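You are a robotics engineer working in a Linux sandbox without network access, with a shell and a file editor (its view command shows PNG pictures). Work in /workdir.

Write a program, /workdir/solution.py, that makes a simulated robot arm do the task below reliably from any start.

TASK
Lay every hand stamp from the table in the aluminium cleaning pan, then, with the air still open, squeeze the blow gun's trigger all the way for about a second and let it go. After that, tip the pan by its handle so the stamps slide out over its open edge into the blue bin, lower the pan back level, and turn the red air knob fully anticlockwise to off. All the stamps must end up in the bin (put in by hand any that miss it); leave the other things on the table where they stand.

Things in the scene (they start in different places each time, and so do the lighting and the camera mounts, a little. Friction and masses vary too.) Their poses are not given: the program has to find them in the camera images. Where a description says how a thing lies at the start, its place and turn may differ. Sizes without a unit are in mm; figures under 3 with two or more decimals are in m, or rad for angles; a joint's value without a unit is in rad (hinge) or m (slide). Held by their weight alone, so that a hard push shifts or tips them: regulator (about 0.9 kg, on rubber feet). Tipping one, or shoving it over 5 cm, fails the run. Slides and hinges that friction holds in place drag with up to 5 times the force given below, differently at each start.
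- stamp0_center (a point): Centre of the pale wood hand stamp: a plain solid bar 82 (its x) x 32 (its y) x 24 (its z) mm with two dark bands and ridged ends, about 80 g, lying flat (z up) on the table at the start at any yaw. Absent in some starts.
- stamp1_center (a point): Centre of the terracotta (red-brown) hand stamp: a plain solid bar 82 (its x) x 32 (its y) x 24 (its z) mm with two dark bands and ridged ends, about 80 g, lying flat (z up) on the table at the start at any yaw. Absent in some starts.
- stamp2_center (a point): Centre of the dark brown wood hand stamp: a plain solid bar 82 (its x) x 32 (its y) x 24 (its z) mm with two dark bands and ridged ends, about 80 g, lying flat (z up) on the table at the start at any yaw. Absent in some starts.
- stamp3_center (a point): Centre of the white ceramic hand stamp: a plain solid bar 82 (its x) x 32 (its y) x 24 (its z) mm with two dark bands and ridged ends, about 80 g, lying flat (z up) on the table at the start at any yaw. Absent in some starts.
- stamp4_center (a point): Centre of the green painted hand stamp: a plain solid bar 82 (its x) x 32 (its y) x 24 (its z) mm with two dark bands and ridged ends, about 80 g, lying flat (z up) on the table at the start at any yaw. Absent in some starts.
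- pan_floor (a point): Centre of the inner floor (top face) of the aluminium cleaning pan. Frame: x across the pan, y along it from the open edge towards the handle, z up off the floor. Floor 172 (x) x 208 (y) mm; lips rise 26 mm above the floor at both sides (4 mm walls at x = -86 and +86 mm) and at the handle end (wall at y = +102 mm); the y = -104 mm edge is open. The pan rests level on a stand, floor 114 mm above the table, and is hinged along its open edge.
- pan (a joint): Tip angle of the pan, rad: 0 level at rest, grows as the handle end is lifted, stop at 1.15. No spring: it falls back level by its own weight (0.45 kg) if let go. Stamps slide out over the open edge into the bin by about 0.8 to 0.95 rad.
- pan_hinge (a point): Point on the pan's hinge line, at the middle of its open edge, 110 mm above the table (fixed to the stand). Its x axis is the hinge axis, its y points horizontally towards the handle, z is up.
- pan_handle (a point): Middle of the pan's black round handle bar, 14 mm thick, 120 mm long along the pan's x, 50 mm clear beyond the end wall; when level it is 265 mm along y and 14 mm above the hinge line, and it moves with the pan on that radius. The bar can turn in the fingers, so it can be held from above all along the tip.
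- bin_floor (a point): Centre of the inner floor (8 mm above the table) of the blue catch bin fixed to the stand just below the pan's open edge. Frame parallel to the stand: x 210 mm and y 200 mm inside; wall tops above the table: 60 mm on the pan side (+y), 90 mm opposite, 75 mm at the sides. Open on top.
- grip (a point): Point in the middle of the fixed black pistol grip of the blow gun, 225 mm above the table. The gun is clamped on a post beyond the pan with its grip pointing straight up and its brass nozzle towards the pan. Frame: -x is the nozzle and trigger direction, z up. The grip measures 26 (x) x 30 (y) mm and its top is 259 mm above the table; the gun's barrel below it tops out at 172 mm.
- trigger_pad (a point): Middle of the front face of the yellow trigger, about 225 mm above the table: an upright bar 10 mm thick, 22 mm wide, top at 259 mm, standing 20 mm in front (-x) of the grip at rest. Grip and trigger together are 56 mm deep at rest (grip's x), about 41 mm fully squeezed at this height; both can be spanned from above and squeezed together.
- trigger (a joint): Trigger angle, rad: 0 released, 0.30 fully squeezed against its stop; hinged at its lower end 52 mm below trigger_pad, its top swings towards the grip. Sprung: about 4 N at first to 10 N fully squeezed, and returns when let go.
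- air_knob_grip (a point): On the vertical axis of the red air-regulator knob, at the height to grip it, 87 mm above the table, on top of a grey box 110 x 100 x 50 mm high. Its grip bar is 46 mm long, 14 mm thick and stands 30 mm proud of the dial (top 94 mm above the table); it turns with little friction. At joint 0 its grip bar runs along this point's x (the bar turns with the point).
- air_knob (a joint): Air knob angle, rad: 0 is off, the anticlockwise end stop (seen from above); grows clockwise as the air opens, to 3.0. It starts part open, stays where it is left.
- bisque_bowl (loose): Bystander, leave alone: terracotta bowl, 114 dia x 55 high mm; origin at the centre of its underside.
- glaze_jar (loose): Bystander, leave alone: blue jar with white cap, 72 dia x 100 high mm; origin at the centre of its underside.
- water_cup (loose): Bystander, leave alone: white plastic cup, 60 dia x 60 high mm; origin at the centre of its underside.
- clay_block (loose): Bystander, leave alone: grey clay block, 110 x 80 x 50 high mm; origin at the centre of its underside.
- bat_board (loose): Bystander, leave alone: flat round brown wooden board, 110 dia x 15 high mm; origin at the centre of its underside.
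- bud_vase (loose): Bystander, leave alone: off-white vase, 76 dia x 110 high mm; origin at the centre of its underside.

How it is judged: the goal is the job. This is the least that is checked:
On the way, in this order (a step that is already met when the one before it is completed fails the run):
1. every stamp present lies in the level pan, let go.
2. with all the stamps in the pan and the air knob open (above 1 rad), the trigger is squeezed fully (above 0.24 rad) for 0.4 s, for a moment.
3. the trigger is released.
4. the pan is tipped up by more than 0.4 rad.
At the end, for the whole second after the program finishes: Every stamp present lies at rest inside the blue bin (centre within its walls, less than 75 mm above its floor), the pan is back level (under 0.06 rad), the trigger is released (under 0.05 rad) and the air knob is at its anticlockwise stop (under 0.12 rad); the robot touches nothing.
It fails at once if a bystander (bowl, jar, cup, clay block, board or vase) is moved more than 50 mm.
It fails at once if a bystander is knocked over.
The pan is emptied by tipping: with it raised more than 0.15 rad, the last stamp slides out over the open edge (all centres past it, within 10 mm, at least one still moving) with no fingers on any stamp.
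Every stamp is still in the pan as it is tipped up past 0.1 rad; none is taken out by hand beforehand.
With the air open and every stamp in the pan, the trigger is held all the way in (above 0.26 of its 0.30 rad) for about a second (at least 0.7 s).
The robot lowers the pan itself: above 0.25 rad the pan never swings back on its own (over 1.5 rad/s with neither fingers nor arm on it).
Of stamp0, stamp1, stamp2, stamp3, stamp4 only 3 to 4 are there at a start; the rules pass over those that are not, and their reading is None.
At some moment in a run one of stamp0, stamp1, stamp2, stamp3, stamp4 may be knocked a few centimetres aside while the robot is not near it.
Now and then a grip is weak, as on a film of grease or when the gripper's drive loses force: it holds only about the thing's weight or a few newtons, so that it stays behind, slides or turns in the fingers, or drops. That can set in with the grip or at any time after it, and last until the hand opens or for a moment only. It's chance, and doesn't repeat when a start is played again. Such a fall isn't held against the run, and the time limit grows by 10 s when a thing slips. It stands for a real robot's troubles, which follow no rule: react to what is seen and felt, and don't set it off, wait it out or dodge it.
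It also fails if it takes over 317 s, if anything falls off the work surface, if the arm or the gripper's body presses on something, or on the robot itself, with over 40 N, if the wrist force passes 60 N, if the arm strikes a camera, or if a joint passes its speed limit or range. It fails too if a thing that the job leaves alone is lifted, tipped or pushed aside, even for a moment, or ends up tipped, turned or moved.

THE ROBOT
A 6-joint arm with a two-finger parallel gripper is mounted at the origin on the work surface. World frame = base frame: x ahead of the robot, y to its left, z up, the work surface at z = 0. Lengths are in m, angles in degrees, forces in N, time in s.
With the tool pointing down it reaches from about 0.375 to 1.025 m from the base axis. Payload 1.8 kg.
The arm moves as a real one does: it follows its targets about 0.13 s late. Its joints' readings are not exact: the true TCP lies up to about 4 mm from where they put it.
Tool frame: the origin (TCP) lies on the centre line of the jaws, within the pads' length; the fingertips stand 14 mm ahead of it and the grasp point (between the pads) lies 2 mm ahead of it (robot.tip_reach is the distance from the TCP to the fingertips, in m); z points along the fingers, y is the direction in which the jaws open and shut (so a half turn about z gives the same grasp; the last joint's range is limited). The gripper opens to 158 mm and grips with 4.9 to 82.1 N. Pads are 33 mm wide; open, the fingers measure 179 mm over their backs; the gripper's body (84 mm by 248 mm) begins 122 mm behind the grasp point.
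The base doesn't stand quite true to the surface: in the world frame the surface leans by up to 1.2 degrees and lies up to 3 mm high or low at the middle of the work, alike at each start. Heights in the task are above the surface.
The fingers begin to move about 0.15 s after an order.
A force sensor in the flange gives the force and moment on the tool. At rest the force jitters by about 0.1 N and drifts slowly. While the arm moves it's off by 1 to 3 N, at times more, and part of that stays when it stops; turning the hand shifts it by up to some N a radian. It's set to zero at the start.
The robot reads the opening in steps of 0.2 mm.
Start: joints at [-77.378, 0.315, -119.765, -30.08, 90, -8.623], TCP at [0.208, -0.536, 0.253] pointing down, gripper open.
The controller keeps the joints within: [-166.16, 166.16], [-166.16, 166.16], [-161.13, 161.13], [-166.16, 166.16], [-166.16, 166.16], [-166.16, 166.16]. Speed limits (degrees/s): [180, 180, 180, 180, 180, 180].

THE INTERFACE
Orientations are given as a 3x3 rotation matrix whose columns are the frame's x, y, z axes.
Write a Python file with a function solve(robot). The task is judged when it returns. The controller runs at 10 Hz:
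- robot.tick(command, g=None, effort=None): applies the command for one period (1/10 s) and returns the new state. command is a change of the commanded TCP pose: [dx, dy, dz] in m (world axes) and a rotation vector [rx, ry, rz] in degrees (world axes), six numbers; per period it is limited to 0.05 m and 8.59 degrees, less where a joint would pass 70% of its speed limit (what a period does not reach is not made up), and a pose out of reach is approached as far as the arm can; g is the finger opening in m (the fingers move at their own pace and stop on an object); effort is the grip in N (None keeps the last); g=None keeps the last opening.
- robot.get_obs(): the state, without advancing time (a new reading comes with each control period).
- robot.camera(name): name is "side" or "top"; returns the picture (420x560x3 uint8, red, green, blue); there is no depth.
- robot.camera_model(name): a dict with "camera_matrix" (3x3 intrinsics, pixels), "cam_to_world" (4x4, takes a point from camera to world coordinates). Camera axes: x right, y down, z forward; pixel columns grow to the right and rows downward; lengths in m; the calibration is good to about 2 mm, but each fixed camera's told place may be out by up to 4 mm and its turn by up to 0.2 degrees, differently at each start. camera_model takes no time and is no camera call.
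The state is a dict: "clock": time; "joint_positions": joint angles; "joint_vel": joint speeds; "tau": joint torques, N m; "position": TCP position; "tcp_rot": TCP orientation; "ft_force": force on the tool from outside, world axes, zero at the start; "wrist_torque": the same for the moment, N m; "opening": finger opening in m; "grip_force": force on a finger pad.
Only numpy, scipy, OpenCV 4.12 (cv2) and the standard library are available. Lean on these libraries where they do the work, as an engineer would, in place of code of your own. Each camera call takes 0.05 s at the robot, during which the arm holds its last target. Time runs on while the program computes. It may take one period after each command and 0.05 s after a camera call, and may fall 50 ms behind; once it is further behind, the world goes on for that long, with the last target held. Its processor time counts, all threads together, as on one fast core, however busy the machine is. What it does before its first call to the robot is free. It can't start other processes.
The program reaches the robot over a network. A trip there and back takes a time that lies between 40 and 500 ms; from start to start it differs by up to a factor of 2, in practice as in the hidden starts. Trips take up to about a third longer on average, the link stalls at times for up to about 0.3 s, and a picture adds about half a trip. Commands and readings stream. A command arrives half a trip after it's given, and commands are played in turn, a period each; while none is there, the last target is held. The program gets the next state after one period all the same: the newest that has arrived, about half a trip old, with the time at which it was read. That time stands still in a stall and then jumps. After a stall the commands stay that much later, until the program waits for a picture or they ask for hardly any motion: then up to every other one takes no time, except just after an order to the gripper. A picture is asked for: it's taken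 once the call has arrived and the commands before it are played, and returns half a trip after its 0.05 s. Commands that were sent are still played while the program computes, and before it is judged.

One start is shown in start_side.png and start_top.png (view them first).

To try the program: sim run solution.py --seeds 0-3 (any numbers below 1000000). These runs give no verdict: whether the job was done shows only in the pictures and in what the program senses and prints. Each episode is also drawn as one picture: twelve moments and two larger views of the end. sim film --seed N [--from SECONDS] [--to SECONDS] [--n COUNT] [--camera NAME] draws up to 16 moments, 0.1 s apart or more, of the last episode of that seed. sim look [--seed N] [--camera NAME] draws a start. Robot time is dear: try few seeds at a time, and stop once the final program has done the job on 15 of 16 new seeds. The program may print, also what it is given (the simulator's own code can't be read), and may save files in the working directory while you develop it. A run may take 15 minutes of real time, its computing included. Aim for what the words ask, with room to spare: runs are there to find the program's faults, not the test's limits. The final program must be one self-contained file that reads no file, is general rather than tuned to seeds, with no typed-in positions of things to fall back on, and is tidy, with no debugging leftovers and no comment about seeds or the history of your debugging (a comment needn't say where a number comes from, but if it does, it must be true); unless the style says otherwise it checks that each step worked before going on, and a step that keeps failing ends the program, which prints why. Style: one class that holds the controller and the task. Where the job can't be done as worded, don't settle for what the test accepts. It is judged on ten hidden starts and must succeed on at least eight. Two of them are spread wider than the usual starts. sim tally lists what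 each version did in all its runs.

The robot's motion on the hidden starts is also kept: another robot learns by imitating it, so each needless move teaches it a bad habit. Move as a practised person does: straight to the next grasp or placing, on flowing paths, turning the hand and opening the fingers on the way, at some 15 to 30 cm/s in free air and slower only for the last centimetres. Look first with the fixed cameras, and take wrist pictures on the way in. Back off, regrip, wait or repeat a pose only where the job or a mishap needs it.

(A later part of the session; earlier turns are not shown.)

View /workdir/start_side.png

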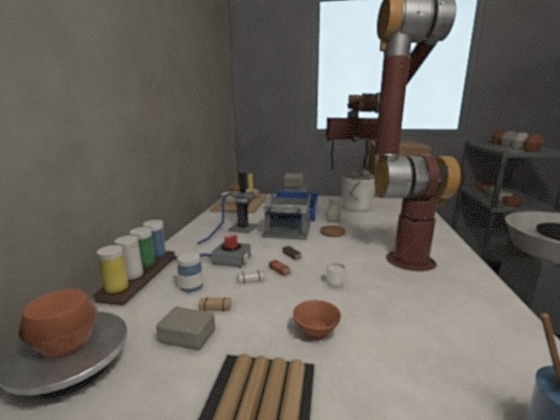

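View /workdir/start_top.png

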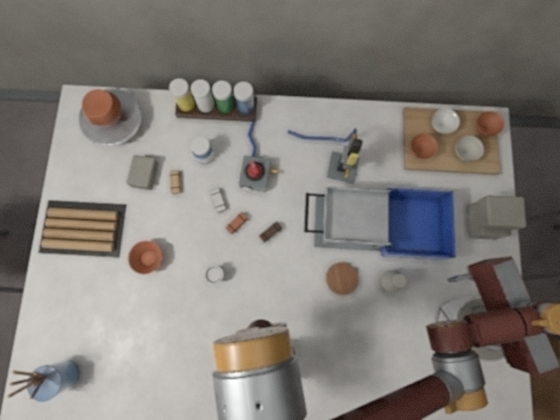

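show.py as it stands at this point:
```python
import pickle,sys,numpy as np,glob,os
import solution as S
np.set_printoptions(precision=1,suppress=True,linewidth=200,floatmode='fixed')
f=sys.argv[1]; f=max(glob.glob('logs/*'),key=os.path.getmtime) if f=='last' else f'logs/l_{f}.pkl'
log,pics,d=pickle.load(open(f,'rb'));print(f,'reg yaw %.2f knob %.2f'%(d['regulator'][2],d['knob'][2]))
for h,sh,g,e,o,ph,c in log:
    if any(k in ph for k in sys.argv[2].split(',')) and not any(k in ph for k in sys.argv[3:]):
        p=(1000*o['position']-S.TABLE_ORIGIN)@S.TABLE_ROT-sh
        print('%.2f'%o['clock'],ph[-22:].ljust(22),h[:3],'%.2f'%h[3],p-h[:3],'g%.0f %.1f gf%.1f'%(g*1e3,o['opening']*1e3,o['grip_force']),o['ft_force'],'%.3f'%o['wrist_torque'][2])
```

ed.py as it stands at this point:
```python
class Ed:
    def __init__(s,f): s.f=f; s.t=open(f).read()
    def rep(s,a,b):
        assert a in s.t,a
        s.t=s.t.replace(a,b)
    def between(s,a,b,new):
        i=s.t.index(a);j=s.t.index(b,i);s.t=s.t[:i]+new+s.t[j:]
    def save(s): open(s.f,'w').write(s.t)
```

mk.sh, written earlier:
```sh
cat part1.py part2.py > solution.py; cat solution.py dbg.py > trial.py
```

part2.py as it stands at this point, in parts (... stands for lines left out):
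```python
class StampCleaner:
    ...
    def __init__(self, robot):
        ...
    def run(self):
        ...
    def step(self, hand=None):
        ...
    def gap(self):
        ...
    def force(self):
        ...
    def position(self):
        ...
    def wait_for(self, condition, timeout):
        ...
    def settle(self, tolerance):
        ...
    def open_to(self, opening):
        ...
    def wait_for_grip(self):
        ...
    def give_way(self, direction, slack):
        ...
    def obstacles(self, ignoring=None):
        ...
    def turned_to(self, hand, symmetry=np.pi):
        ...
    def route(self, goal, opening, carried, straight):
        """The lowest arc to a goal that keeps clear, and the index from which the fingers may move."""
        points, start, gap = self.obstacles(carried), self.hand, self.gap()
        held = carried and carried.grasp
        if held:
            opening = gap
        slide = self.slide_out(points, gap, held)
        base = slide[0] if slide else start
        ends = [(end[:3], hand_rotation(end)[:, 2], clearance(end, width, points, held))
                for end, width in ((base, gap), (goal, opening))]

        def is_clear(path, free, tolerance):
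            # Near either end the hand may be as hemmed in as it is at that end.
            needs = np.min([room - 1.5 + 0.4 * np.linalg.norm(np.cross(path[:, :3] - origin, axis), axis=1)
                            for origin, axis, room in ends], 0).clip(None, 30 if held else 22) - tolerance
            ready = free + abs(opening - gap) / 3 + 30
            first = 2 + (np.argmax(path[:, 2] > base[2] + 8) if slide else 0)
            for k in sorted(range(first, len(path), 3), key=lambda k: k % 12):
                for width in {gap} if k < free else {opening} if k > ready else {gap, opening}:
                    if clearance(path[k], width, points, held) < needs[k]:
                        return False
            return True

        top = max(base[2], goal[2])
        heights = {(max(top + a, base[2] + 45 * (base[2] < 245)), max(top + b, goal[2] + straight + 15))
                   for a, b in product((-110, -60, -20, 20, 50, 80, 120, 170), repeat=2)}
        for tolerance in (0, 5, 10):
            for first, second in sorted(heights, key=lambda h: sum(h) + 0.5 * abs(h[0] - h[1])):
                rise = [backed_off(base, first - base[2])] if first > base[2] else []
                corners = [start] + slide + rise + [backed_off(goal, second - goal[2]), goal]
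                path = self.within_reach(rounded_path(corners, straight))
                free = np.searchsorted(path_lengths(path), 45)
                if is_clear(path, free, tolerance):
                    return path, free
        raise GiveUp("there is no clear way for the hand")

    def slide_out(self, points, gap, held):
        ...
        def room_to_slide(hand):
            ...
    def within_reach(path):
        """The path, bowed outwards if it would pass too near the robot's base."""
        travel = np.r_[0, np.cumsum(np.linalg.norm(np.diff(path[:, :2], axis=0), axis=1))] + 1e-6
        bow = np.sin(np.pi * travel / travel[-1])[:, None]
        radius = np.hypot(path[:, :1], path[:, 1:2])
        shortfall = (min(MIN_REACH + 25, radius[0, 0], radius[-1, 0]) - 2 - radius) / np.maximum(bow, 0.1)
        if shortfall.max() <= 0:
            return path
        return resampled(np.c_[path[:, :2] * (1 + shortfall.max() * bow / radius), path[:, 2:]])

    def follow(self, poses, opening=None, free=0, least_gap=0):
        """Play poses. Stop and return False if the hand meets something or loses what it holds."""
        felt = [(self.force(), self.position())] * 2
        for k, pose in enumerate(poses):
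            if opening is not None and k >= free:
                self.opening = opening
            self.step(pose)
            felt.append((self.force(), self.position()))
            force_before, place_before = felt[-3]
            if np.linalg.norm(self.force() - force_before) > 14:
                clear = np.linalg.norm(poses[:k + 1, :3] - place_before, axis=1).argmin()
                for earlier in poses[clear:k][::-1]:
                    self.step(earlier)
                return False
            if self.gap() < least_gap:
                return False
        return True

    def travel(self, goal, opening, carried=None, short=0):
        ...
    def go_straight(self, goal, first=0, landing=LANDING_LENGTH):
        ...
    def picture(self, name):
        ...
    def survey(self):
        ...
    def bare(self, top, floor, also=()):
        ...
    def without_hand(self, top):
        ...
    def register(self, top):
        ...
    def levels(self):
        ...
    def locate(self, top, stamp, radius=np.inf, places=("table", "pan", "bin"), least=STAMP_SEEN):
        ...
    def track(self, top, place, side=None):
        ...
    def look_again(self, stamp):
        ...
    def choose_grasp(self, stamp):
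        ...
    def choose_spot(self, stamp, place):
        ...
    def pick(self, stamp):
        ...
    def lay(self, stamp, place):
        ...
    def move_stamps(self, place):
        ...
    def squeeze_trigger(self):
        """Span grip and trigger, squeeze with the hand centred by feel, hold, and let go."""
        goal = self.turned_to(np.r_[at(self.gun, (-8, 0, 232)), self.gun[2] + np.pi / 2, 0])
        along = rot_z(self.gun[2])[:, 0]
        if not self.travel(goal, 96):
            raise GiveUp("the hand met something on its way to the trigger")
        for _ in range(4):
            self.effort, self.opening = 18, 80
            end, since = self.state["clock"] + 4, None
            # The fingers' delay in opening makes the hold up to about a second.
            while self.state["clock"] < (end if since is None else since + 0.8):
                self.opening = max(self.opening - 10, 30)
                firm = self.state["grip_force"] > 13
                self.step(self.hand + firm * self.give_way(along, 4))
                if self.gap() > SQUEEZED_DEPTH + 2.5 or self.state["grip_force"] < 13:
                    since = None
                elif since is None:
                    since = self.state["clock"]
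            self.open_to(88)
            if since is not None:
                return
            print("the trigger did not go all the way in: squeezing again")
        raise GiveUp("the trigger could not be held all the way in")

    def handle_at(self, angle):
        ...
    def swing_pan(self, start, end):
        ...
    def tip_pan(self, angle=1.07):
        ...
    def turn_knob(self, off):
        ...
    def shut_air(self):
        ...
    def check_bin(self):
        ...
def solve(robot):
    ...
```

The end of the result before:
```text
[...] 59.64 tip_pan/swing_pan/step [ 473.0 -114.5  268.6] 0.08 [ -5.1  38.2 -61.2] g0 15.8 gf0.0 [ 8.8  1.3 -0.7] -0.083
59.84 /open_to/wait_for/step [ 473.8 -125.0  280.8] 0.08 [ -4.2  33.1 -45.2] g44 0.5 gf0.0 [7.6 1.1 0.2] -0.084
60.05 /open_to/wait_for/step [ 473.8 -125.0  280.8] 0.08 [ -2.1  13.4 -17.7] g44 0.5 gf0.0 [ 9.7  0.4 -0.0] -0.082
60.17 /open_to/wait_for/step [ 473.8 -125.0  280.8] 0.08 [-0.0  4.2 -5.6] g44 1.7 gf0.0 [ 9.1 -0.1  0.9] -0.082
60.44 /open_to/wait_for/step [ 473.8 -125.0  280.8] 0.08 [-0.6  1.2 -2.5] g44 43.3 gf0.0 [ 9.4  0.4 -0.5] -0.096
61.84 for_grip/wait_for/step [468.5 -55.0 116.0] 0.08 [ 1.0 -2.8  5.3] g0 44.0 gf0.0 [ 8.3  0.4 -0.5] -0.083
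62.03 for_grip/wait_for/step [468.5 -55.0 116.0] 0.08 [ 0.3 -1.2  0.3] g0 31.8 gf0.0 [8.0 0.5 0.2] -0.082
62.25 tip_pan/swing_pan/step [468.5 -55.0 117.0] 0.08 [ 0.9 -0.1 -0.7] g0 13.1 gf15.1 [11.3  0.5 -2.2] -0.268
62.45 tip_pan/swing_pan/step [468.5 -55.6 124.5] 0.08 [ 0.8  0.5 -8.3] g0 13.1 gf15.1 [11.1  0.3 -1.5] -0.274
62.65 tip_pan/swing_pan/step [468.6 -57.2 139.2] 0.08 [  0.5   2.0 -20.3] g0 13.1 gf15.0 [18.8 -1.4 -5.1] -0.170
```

```bash
cd /workdir && sed -i 's/end, since = self.state\["clock"\] + 4, None/end, since = self.state["clock"] + 2.5, None/' part2.py && sh mk.sh && (cat trial.py; cat <<'E'
def _run(self):
    self.survey()
    skip=min(self.stamps.values(),key=lambda s:s.pose[1]); pose=skip.pose
    self.fixed_points0=self.fixed_points; self.fixed_points=self.obstacles()[len(self.fixed_points):][:0].tolist() or np.vstack([self.fixed_points,cloud([at(pose,stamp_block(0))])])
    del self.stamps[skip.kind]
    self.move_stamps("pan")
    self.tip_pan(0.2)
    self.shut_air()
    self.stamps[skip.kind]=skip; self.fixed_points=self.fixed_points0
    self.check_bin()
_run.__code__=_run.__code__.replace(co_name='run')
StampCleaner.run=_run
E
) > inj.py; sim run inj.py --seeds 8; python3 show.py last turn_knob | cut -c1-130
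```

```text
seed 8: ran (51.33 s, 1.33 s of it while the program computed)
  peaks (forces smoothed over 0.04 s; joint_speed as a share of its limit): {'wrist_N': 15.68, 'joint_speed': 0.48}
  printed:
    /workdir/logs/l_1574877.pkl
    
    t0.3 pick terracotta [502.  195.7   0.9] turn 3.1 off [0 0] h 21 tilt 0.0 play 15 room inf; like 0.99; w 32.0
    t8.8 pick green [341.7 358.    1.8] turn 3.1 off [0 0] h 21 tilt 0.0 play 15 room 15.2; like 0.97; w 32.3a stamp stayed in the pan: tipping again
    a stamp missed the bin: putting it in by hand
    
    t46.7 pick dark wood [494.9  12.4   1.6] turn 0.0 off [0 0] h 21 tilt 0.0 play 15 room 16.0; like 0.96; w 32.0giving up there is no clear way for the hand
    shifts [[0.8, 2.1], [0.3, -1.1], [1.0, 0.4]]
seed 8 drawn, picture: /workdir/pics/film_46_8.png
1 run
logs/l_1574877.pkl reg yaw -0.15 knob 0.98
27.88 hut_air/turn_knob/step [637.7  78.5  86.8] -2.12 [ 0.8 -0.3  0.5] g8 13.9 gf6.0 [-2.2  5.8 -0.0] 0.169
27.97 hut_air/turn_knob/step [637.7  78.5  86.7] -2.04 [ 0.7 -0.3  0.6] g8 13.9 gf6.0 [-1.9  5.6  0.2] 0.161
28.07 hut_air/turn_knob/step [637.7  78.5  86.5] -1.93 [ 0.7 -0.3  0.7] g8 13.9 gf6.0 [-1.3  5.7  0.3] 0.130
28.18 hut_air/turn_knob/step [637.7  78.5  86.4] -1.82 [ 0.7 -0.3  0.9] g8 13.9 gf6.0 [-1.4  5.1  1.4] 0.058
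28.27 hut_air/turn_knob/step [637.7  78.5  86.2] -1.71 [ 0.7 -0.3  1.0] g8 13.9 gf6.0 [-2.9  5.0  3.3] 0.057
28.38 hut_air/turn_knob/step [637.7  78.5  86.1] -1.60 [ 0.7 -0.3  1.1] g8 13.9 gf6.0 [-4.5  4.3  5.1] 0.043
28.48 hut_air/turn_knob/step [637.7  78.5  85.9] -1.49 [ 0.7 -0.2  1.3] g8 13.9 gf6.0 [-5.1  3.4  6.5] 0.015
28.57 hut_air/turn_knob/step [637.7  78.5  85.9] -1.38 [ 0.7 -0.2  1.2] g8 14.1 gf6.0 [-6.0  2.5  7.8] 0.001
28.66 hut_air/turn_knob/step [637.7  78.5  85.9] -1.27 [ 0.7 -0.2  1.2] g8 14.1 gf6.0 [-6.8  2.6  9.0] 0.011
28.77 hut_air/turn_knob/step [637.7  78.5  85.9] -1.16 [ 0.7 -0.2  1.2] g8 14.1 gf6.0 [-8.2  0.9 11.0] -0.020
28.83 hut_air/turn_knob/step [637.7  78.5  85.9] -1.05 [ 0.6 -0.2  1.2] g8 14.1 gf6.0 [-7.5  1.2 11.8] -0.034
28.98 hut_air/turn_knob/step [637.7  78.5  85.9] -0.94 [ 0.6 -0.2  1.2] g8 14.1 gf6.0 [-7.0  0.1 12.9] -0.048
29.07 hut_air/turn_knob/step [637.7  78.5  85.9] -0.83 [ 0.5 -0.3  1.0] g8 14.1 gf6.0 [-5.3 -0.5  9.5] -0.060
29.18 hut_air/turn_knob/step [637.7  78.5  85.9] -0.72 [ 0.5 -0.3  1.1] g8 14.1 gf6.0 [-4.3 -0.1 10.0] -0.076
29.27 hut_air/turn_knob/step [637.7  78.5  85.9] -0.61 [ 0.5 -0.3  1.0] g8 14.1 gf6.0 [-3.9 -0.9 10.4] -0.099
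29.38 hut_air/turn_knob/step [637.7  78.5  85.9] -0.50 [ 0.4 -0.3  1.0] g8 14.1 gf6.0 [-3.9 -1.5  9.6] -0.110
29.47 hut_air/turn_knob/step [637.7  78.5  85.9] -0.40 [ 0.4 -0.3  1.0] g8 14.1 gf6.0 [-2.6 -1.7  9.5] -0.112
29.57 hut_air/turn_knob/step [637.7  78.5  85.9] -0.32 [ 0.4 -0.4  1.0] g8 14.1 gf6.0 [-1.7 -1.6  9.6] -0.120
29.67 hut_air/turn_knob/step [637.7  78.5  85.9] -0.27 [ 0.4 -0.4  1.0] g8 14.1 gf6.0 [-1.8 -2.1  9.7] -0.122
29.77 hut_air/turn_knob/step [637.7  78.5  85.9] -0.24 [ 0.4 -0.4  0.9] g8 13.9 gf6.0 [-0.3 -1.9  8.6] -0.134
29.88 hut_air/turn_knob/step [637.7  78.5  85.9] -0.21 [ 0.4 -0.4  0.9] g8 13.9 gf6.0 [ 0.2 -2.9  9.8] -0.128
29.98 hut_air/turn_knob/step [637.7  78.5  85.9] -0.18 [ 0.4 -0.5  0.9] g8 13.9 gf6.0 [ 0.8 -2.4  9.3] -0.128
30.05 hut_air/turn_knob/step [637.7  78.5  85.9] -0.15 [ 0.4 -0.5  0.9] g8 13.9 gf6.0 [ 0.9 -2.2  9.8] -0.121
30.17 hut_air/turn_knob/step [637.7  78.5  85.9] -0.12 [ 0.4 -0.5  0.9] g8 13.9 gf6.0 [ 1.2 -2.0  9.7] -0.131
30.26 hut_air/turn_knob/step [637.7  78.5  85.9] -0.09 [ 0.4 -0.5  0.9] g8 13.9 gf6.0 [ 1.6 -1.8  8.9] -0.155
30.37 hut_air/turn_knob/step [637.7  78.5  85.9] -0.06 [ 0.5 -0.5  0.9] g8 14.1 gf6.0 [ 2.6 -1.6  8.6] -0.299
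```

```bash
cd /workdir && python3 show.py last shut_air | awk '$1>30.3' | head -8| cut -c1-130; python3 show.py last check_bin | tail -3;  cat fake.py | head -50
```

View /workdir/pics/film_46_8.png

```text
logs/l_1574877.pkl reg yaw -0.15 knob 0.98
30.37 hut_air/turn_knob/step [637.7  78.5  85.9] -0.06 [ 0.5 -0.5  0.9] g8 14.1 gf6.0 [ 2.6 -1.6  8.6] -0.299
30.48 /open_to/wait_for/step [637.7  78.5  85.9] -0.06 [ 0.5 -0.5  0.8] g40 14.8 gf6.2 [ 4.0 -1.0  5.9] -0.335
30.57 /open_to/wait_for/step [637.7  78.5  85.9] -0.06 [ 0.6 -0.4  0.8] g40 15.5 gf6.3 [ 7.2 -1.4  3.5] -0.343
30.68 /open_to/wait_for/step [637.7  78.5  85.9] -0.06 [ 0.8 -0.2  0.7] g40 15.8 gf6.4 [ 7.1 -0.7  5.3] -0.351
30.77 /open_to/wait_for/step [637.7  78.5  85.9] -0.06 [0.3 0.5 0.0] g40 21.0 gf0.0 [ 9.0  0.1 -0.4] -0.086
30.88 /open_to/wait_for/step [637.7  78.5  85.9] -0.06 [-1.2  0.5 -1.7] g40 37.0 gf0.0 [ 7.4 -0.0 -0.9] -0.081
30.97 o_straight/follow/step [637.7  78.5  89.4] -0.06 [-0.6  0.5 -4.5] g40 39.7 gf0.0 [ 7.9  0.2 -0.1] -0.089
49.75 ve_stamps/_p/pick/step [494.9  12.4  21.0] 1.60 [-0.1  0.1  0.2] g10 61.9 gf0.0 [10.6 10.6 -0.9] 0.037
49.85 for_grip/wait_for/step [494.9  12.4  21.0] 1.60 [ 0.2  0.0 -0.3] g10 51.9 gf0.0 [ 9.7 10.4 -0.1] 0.034
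49.95 for_grip/wait_for/step [494.9  12.4  21.0] 1.60 [ 0.6 -0.1 -0.0] g10 32.0 gf11.9 [ 9.5 10.4  0.4] 0.036
# kinematic stand-in for the robot: checks planning and timing offline on the recorded start pictures
from util import load
import numpy as np,time,sys
import solution as S
from scipy.spatial.transform import Rotation as Ro
class Fake:
    def __init__(s,d):
        s.d=d;s.p=S.START_TCP/1e3;s.R=S.hand_rotation((0,0,0,np.radians(-68.76),0));s.t=0;s.g=.158;s.f=0;s.mx=np.zeros(2);s.w=0;s.cpu=[];s.l=time.process_time();s.minr=9e9;s.q6=0
    def get_obs(s): return dict(clock=s.t,position=s.p,tcp_rot=s.R,opening=s.g,grip_force=s.f,ft_force=np.zeros(3),wrist_torque=np.zeros(3))
    def camera_model(s,n): return s.d[n+'_m']
    def camera(s,n): return s.d[n][0]
    def tick(s,c,g,e):
        s.cpu.append(time.process_time()-s.l)
        s.mx=np.maximum(s.mx,[np.linalg.norm(c[:3]),np.linalg.norm(c[3:])]);s.p=s.p+c[:3];s.R=Ro.from_rotvec(c[3:],degrees=True).as_matrix()@s.R;s.t+=.1
        s.g=max(g,s.w);s.f=e if g<s.w else 0;s.minr=min(s.minr,S.wrist_reach(s.c.hand));s.q6=max(s.q6,abs(S.wrist_angle(s.c.hand)));s.l=time.process_time();return s.get_obs()
for seed in eval(sys.argv[1]):
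    r=Fake(load(seed));c=r.c=S.StampCleaner(r);c.track=lambda *a:None;c.register=lambda *a:None
    pk=c.pick;out=[]
    def pick(st):
        g=st.grasp;r.w=g.width/1e3;out.append('[%s%s%s p%d r%.0f'%('E' if g.width>60 else '',' s%d'%g.offset.sum() if g.offset.any() else '',(' t%.1f'%g.tilt if g.tilt else '')+(' hi' if g.height>25 else ''),g.play,min(g.room,99)));return pk(st)
    c.pick=pick;cs=c.choose_spot
    def spot(st,pl):
        x=cs(st,pl);out.append('>%d,%d,%d]'%(*S.within(c.pan,x[0]).round(),round((x[0][2]-c.pan[2])/np.pi*2)%2));return x
    c.choose_spot=spot
    try:
        c.survey();c.load_pan();r.w=.042;c.squeeze_trigger();r.w=.014;c.tip_pan();c.shut_air()
    except S.GiveUp as e: out.append('GIVEUP '+str(e))
    print(seed,'t%.0f'%r.t,r.mx.round(3),'r%.0f q%.0f cpu'%(r.minr,np.degrees(r.q6)),np.sort(r.cpu)[::-1][:3].round(2),*out)
```

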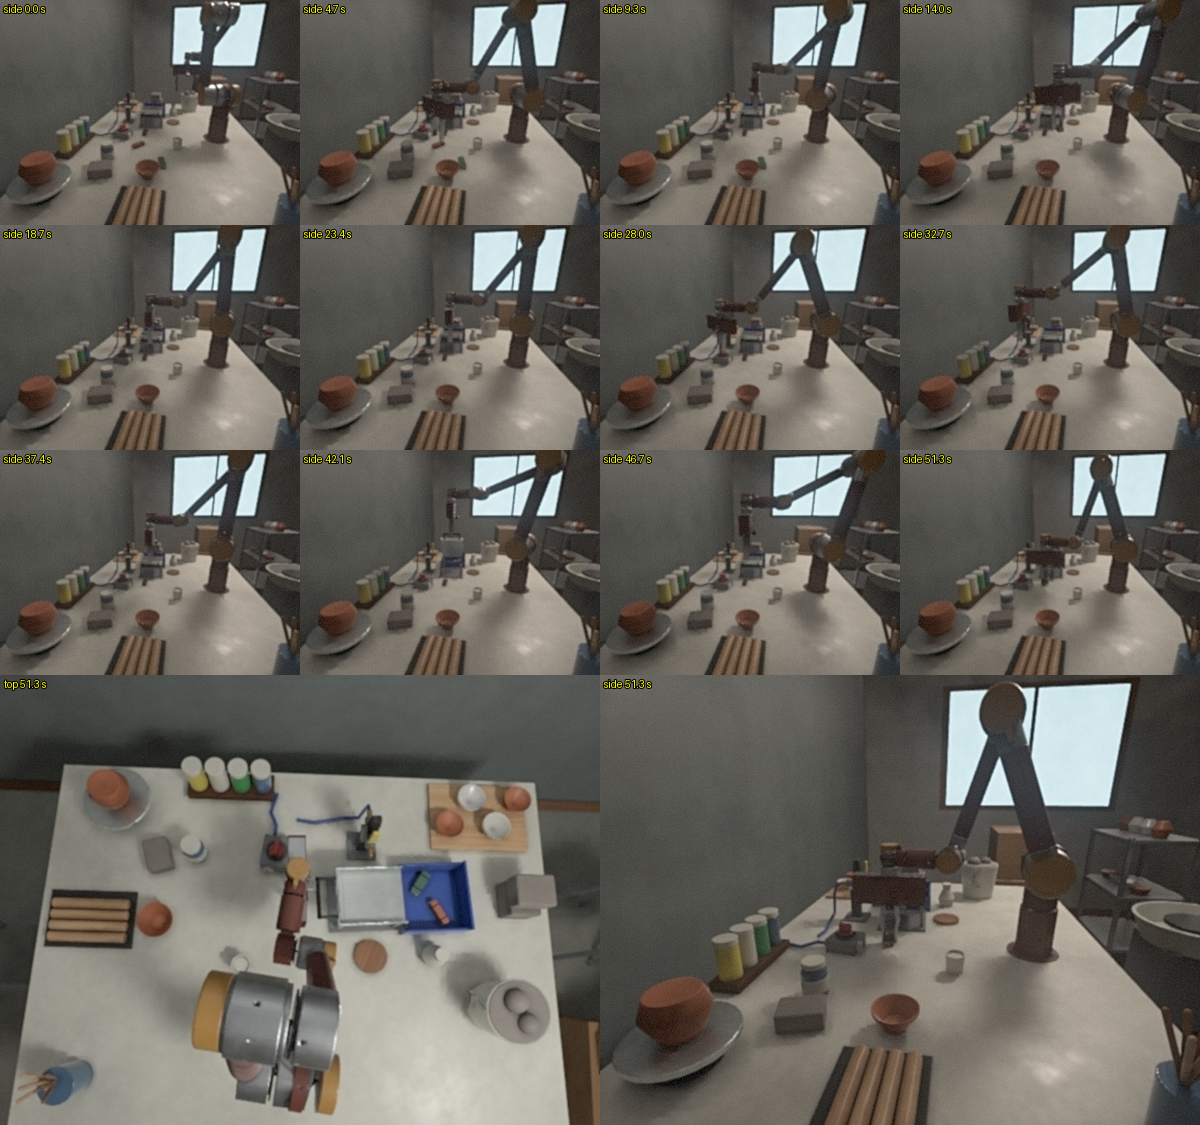

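```bash
cd /workdir && sed -i 's/product((-110, -60, -20, 20, 50, 80, 120, 170), repeat=2)/product((-110, -60, -20, 20, 50, 80, 120, 170, 230, 300), repeat=2)/' part2.py && sh mk.sh && sed -i 's/c.load_pan();/c.move_stamps(sys.argv[2]);/' fake.py && OPENBLAS_NUM_THREADS=1 python3 fake.py 'range(32)' bin;  OPENBLAS_NUM_THREADS=1 python3 fake.py 'range(32)' pan | cut -c1-70
```

```text
0 t43 [0.029 7.439] r408 q113 cpu [0.94 0.11 0.11] [ p15 r13 >0,-221,0] [ p15 r40 >0,-161,0] [ p15 r50 >0,-281,0]
1 t44 [0.029 7.439] r438 q122 cpu [0.9  0.28 0.12] [ p15 r13 >0,-221,0] [ p15 r99 >0,-281,0] [ p15 r39 >0,-161,0]
2 t49 [0.029 7.396] r423 q148 cpu [1.   0.21 0.2 ] [ p15 r25 >0,-221,0] [ p15 r22 >0,-161,0] [ p15 r34 >0,-281,0] [ p15 r99 >0,-221,0]
3 t43 [0.029 7.378] r408 q134 cpu [0.9  0.12 0.1 ] [ p15 r50 >0,-221,0] [ p15 r99 >0,-281,0] [E p15 r25 >0,-181,0]
4 t44 [0.029 7.378] r408 q154 cpu [0.9  0.27 0.12] [ p10 r12 >0,-221,0] [ p15 r33 >0,-281,0] [ p15 r27 >0,-161,0]
5 t44 [0.029 7.432] r481 q133 cpu [0.93 0.27 0.14] [E p15 r30 >0,-221,1] [ p15 r64 >-50,-281,0] [ p15 r62 >50,-161,0]
6 t52 [0.029 7.383] r408 q111 cpu [0.96 0.3  0.22] [ t-0.2 p15 r24 >0,-221,0] [ p15 r54 >0,-281,0] [ p15 r21 >0,-161,0] [ p10 r12 >0,-221,0]
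7 t51 [0.029 7.433] r421 q140 cpu [1.08 0.26 0.22] [ p15 r16 >0,-221,0] [ hi p15 r12 >0,-281,0] [ p15 r46 >0,-161,0] [ s-20 p10 r11 >0,-221,0]
8 t43 [0.029 7.435] r408 q143 cpu [0.96 0.11 0.11] [ p15 r34 >0,-221,0] [ p15 r99 >0,-161,0] [ p15 r15 >0,-281,0]
9 t42 [0.029 7.393] r367 q137 cpu [0.93 0.21 0.11] [ t-0.2 p15 r12 >0,-221,0] [ p15 r33 >0,-281,0] [ s10 p15 r12 >0,-161,0]
10 t45 [0.029 7.342] r421 q157 cpu [0.9  0.13 0.12] [ hi p15 r12 >0,-221,0] [ p15 r17 >0,-281,0] [E p15 r15 >0,-181,0]
11 t43 [0.029 7.415] r408 q117 cpu [0.97 0.12 0.11] [ p15 r37 >0,-221,0] [ p15 r14 >0,-161,0] [ p15 r99 >0,-281,0]
12 t43 [0.029 7.432] r408 q125 cpu [0.96 0.15 0.1 ] [ p15 r62 >0,-221,0] [ p15 r99 >0,-161,0] [ s10 p15 r14 >0,-281,0]
13 t52 [0.029 7.353] r413 q153 cpu [0.9  0.25 0.15] [ p15 r13 >0,-221,0] [ p15 r34 >0,-281,0] [ p15 r15 >0,-161,0] [ p15 r54 >0,-221,0]
14 t55 [0.029 7.429] r408 q129 cpu [1.05 0.29 0.17] [ p15 r19 >0,-221,0] [ p15 r48 >0,-161,0] [ p15 r56 >0,-281,0] [ p15 r22 >0,-221,0]
15 t42 [0.029 7.44 ] r407 q145 cpu [1.03 0.11 0.11] [E t-0.2 p15 r17 >0,-221,1] [ p15 r27 >-50,-161,0] [ p15 r99 >50,-161,0]
16 t41 [0.029 7.361] r432 q131 cpu [0.98 0.13 0.12] [E p15 r21 >0,-221,1] [ p15 r41 >-50,-161,0] [ p15 r86 >50,-281,0]
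17 t51 [0.029 7.301] r408 q137 cpu [0.95 0.25 0.13] [ hi p15 r15 >0,-221,0] [ p15 r61 >0,-281,0] [ p15 r25 >0,-161,0] [ p10 r14 >0,-221,0]
18 t42 [0.029 7.389] r448 q89 cpu [0.91 0.28 0.24] [ s10 p10 r9 >0,-221,0] [ p15 r32 >0,-281,0] [ p15 r99 >0,-161,0]
19 t44 [0.029 7.326] r436 q143 cpu [0.82 0.24 0.11] [ p15 r16 >0,-221,0] [ p15 r32 >0,-161,0] [ p15 r99 >0,-281,0]
20 t51 [0.029 7.419] r416 q127 cpu [1.05 0.24 0.14] [ hi p15 r12 >0,-221,0] [ p15 r27 >0,-161,0] [ p15 r39 >0,-281,0] [ p15 r54 >0,-221,0]
21 t53 [0.029 7.444] r419 q131 cpu [0.91 0.29 0.12] [ p15 r20 >0,-221,0] [ p15 r99 >0,-281,0] [ p15 r63 >0,-161,0] [ p15 r54 >0,-221,0]
22 t45 [0.029 7.336] r408 q122 cpu [0.93 0.12 0.12] [ p15 r99 >0,-221,0] [ p15 r43 >0,-161,0] [ p15 r41 >0,-281,0]
23 t45 [0.029 7.448] r439 q143 cpu [0.95 0.13 0.12] [ p15 r22 >0,-221,0] [ p15 r99 >0,-161,0] [E p15 r30 >0,-261,0]
24 t42 [0.029 7.428] r411 q108 cpu [0.87 0.14 0.09] [E p15 r27 >0,-221,1] [ p15 r99 >-50,-161,0] [ p15 r27 >50,-161,0]
25 t49 [0.029 7.398] r408 q158 cpu [0.98 0.25 0.11] [ p15 r30 >0,-221,0] [ p15 r34 >0,-281,0] [ p15 r19 >0,-161,0] [ p15 r24 >0,-221,0]
26 t43 [0.029 7.249] r408 q113 cpu [0.91 0.11 0.11] [ p15 r48 >0,-221,0] [ p15 r58 >0,-161,0] [ p15 r99 >0,-281,0]
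27 t42 [0.029 7.439] r408 q120 cpu [0.83 0.28 0.11] [ p15 r21 >0,-221,0] [ p15 r17 >0,-281,0] [ s10 p15 r15 >0,-161,0]
28 t54 [0.029 7.31 ] r408 q130 cpu [0.95 0.27 0.13] [ p15 r43 >0,-221,0] [ p15 r34 >0,-161,0] [ p15 r36 >0,-281,0] [ p15 r81 >0,-221,0]
29 t43 [0.029 7.392] r436 q137 cpu [0.84 0.29 0.12] [ p15 r17 >0,-221,0] [ p15 r99 >0,-281,0] [ p15 r16 >0,-161,0]
30 t51 [0.029 7.356] r408 q127 cpu [0.98 0.26 0.12] [ p15 r35 >0,-221,0] [ p10 r15 >0,-281,0] [ p15 r20 >0,-161,0] [ p15 r99 >0,-221,0]
31 t46 [0.029 7.27 ] r408 q159 cpu [0.95 0.18 0.17] [ p15 r99 >0,-221,0] [ p15 r18 >0,-281,0] [E s-9 p15 r13 >0,-161,0]
0 t36 [0.029 7.439] r408 q113 cpu [0.93 0.13 0.07] [ p15 r13 >-36,62,0
1 t38 [0.029 7.403] r430 q138 cpu [0.87 0.16 0.06] [ p15 r13 >-36,62,0
2 t42 [0.029 7.431] r435 q126 cpu [0.94 0.29 0.24] [ p15 r25 >-36,62,0
3 t37 [0.028 7.378] r408 q134 cpu [0.88 0.14 0.06] [ p15 r50 >-36,62,0
4 t37 [0.029 7.378] r387 q154 cpu [0.94 0.12 0.06] [ p10 r12 >-36,62,0
5 t37 [0.029 7.43 ] r479 q151 cpu [0.94 0.09 0.07] [E p15 r30 >-36,34,
6 t44 [0.029 7.383] r381 q111 cpu [0.95 0.3  0.26] [ t-0.2 p15 r24 >-3
7 t42 [0.029 7.433] r389 q128 cpu [1.19 0.19 0.14] [ p15 r16 >-36,62,0
8 t37 [0.029 7.402] r408 q147 cpu [0.88 0.17 0.07] [ p15 r34 >-36,62,0
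9 t36 [0.029 7.352] r367 q137 cpu [0.84 0.27 0.16] [ t-0.2 p15 r12 >-3
10 t38 [0.029 7.342] r416 q157 cpu [0.95 0.11 0.07] [ hi p15 r12 >-36,
11 t37 [0.029 7.419] r408 q117 cpu [0.92 0.15 0.09] [ p15 r37 >-36,62,
12 t37 [0.029 7.432] r408 q125 cpu [0.97 0.2  0.05] [ p15 r62 >-36,62,
13 t44 [0.029 7.353] r422 q153 cpu [0.86 0.23 0.13] [ p15 r13 >-36,62,
14 t47 [0.029 7.429] r408 q129 cpu [1.   0.33 0.15] [ p15 r19 >-36,62,
15 t36 [0.029 7.44 ] r400 q114 cpu [0.97 0.08 0.07] [E t-0.2 p15 r17 >
16 t36 [0.029 7.368] r434 q150 cpu [0.98 0.1  0.1 ] [E p15 r21 >-36,34
17 t43 [0.029 7.272] r408 q137 cpu [0.83 0.22 0.13] [ hi p15 r15 >-36,
18 t35 [0.029 7.389] r446 q89 cpu [0.95 0.25 0.12] [ s10 p10 r9 >-36,6
19 t37 [0.029 7.394] r420 q158 cpu [0.95 0.14 0.07] [ p15 r16 >-36,62,
20 t42 [0.028 7.419] r408 q127 cpu [1.03 0.24 0.15] [ hi p15 r12 >-36,
21 t44 [0.029 7.444] r422 q131 cpu [0.99 0.23 0.14] [ p15 r20 >-36,62,
22 t38 [0.029 7.336] r408 q122 cpu [1.01 0.13 0.08] [ p15 r99 >-36,62,
23 t38 [0.029 7.448] r438 q109 cpu [0.91 0.16 0.08] [ p15 r22 >-36,62,
24 t36 [0.029 7.428] r411 q108 cpu [0.94 0.1  0.06] [E p15 r27 >-36,34
25 t42 [0.029 7.434] r408 q158 cpu [1.03 0.22 0.13] [ p15 r30 >-36,62,
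26 t36 [0.029 7.249] r408 q113 cpu [0.77 0.13 0.07] [ p15 r48 >-36,62,
27 t35 [0.029 7.439] r408 q120 cpu [0.85 0.14 0.06] [ p15 r21 >-36,62,
28 t45 [0.029 7.353] r408 q130 cpu [0.94 0.24 0.13] [ p15 r43 >-36,62,
29 t36 [0.029 7.392] r436 q110 cpu [0.86 0.14 0.07] [ p15 r17 >-36,62,
30 t43 [0.029 7.356] r408 q127 cpu [1.02 0.25 0.14] [ p15 r35 >-36,62,
31 t39 [0.029 7.328] r408 q146 cpu [0.94 0.19 0.14] [ p15 r99 >-36,62,
```

```bash
cd /workdir && python3 - <<'E'
import pickle,glob,numpy as np,solution as S
R=[]
for f in glob.glob('logs/*'):
    log,_,_=pickle.load(open(f,'rb'))
    for h,sh,g,e,o,ph,c in log:
        w=1000*o['position']-290*o['tcp_rot'][:,2]; R.append([np.hypot(*w[:2]),w[2],*o['joint_positions']])
R=np.array(R); np.set_printoptions(precision=0,suppress=True)
print(R[R[:,0].argmin()],R[R[:,4].argmin()]); print(R.min(0),R.max(0))
E
python3 -m pyflakes solution.py 2>&1 | head; awk 'length>120' solution.py; for w in $(grep -oE '^[A-Z_, ]+ =' solution.py | tr -d ',='); do [ $(grep -cw $w solution.py) -lt 2 ] && echo unused $w; done;  for w in $(grep -oP 'def \K\w+' solution.py); do [ $(grep -cw $w solution.py) -lt 2 ] && echo unused $w; done
```

```text
[ 345.  362.   28.   25. -161. -116.   98.  -19.] [ 347.  371.   23.   20. -161. -110.  100.  -26.]
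[ 345.  293.  -77.  -25. -161. -127.   78. -139.] [720. 639.  45.  44. -98. -10. 111. 154.]
unused __init__
```

```bash
cd /workdir && cat > e.py <<'E'
from ed import Ed
e=Ed('part2.py')
e.between("        radius = np.hypot(path[:, :1], path[:, 1:2])\n        shortfall","    def follow(",'''        wrist = path[:, :2] + WRIST_HEIGHT * np.sin(path[:, 4:]) * np.c_[np.cos(path[:, 3]), np.sin(path[:, 3])]
        radius = np.linalg.norm(wrist, axis=1, keepdims=True)
        least = min(MIN_REACH + 25, radius[0, 0], radius[-1, 0]) - 2 - 60 * np.abs(path[:, 4:])
        shortfall = ((least - radius) / np.maximum(bow, 0.1)).max()
        if shortfall <= 0:
            return path
        return resampled(np.c_[path[:, :2] + shortfall * bow * wrist / radius, path[:, 2:]])

''')
e.save()
E
python3 e.py; sh mk.sh; OPENBLAS_NUM_THREADS=1 python3 fake.py 'range(32)' pan | awk '{print $1,$2,$5,$6,($0~/GIVEUP/?"GIVEUP":"")}' | paste - - - -; cat knock.py | head -40
```

```text
0 t36 r408 q113 	1 t38 r430 q138 	2 t42 r435 q126 	3 t37 r408 q134 
4 t37 r387 q154 	5 t37 ] r479 	6 t44 r381 q111 	7 t42 r389 q128 
8 t37 r408 q147 	9 t36 r396 q137 	10 t38 r416 q157 	11 t37 r408 q117 
12 t37 r408 q125 	13 t44 r422 q153 	14 t47 r408 q129 	15 t36 ] r400 
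16 t36 r434 q150 	17 t43 r408 q137 	18 t35 r446 q89 	19 t37 r420 q158 
20 t42 r408 q127 	21 t44 r422 q131 	22 t38 r408 q122 	23 t38 r438 q109 
24 t36 r411 q108 	25 t42 r408 q158 	26 t36 r408 q113 	27 t35 r408 q120 
28 t45 r408 q130 	29 t36 r436 q110 	30 t43 r408 q127 	31 t39 r408 q146 
# simulated knocks: is there a grasp and a way out?
exec(open('fake.py').read().split('for seed in')[0])
rng=np.random.default_rng(0);n=bad=sl=0
for seed in range(32):
    r=Fake(load(seed));c=r.c=S.StampCleaner(r);c.survey();allst=dict(c.stamps)
    for k,st in allst.items():
      p0=st.pose.copy()
      for rep in range(3):
        c.stamps={k:st};a=rng.uniform(0,6.28);D=rng.uniform(25,55);low=c.fixed_points[c.fixed_points[:,2]<32];st.pose=p0.copy()
        for dd in np.arange(0,D,2):
            p=p0+[dd*np.cos(a),dd*np.sin(a),0];w=np.abs(S.within(p,low))
            if ((w[:,0]<42)&(w[:,1]<17)).any():break
            st.pose=p
        c.hand=np.r_[S.at(c.pan,(0,0,136)),c.pan[2],0];c.opening=40;r.g=.04;c.state=r.get_obs();n+=1
        g=st.grasp=c.choose_grasp(st)
        try:
            if g is None: raise S.GiveUp('no grasp')
            c.route(g.hand,g.width+2*g.play,None,48);c.hand=g.hand;st.width=g.width;r.g=g.width/1e3;c.state=r.get_obs()
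            x=c.slide_out(c.obstacles(st),g.width,g);sl+=len(x);cl=S.clearance(g.hand,g.width,c.obstacles(st),g)
            if cl<0 and not x: print(seed,'no slide',cl)
            c.route(c.choose_spot(st,'pan')[2],g.width+8,st,25)
            if g.room<4: print(seed,'tight %.1f'%g.room)
        except S.GiveUp as e:
            bad+=1;j=np.argmin([np.linalg.norm(x[1].mean(0)[:2]-st.pose[:2]) for x in c.solids]);print(seed,st.name,e,S.within(c.pan,st.pose).round(),round(S.wrap(st.pose[2]-c.pan[2],np.pi),1),'near',j,'r%.0f'%np.hypot(*st.pose[:2]))
print(n,bad,sl)
```

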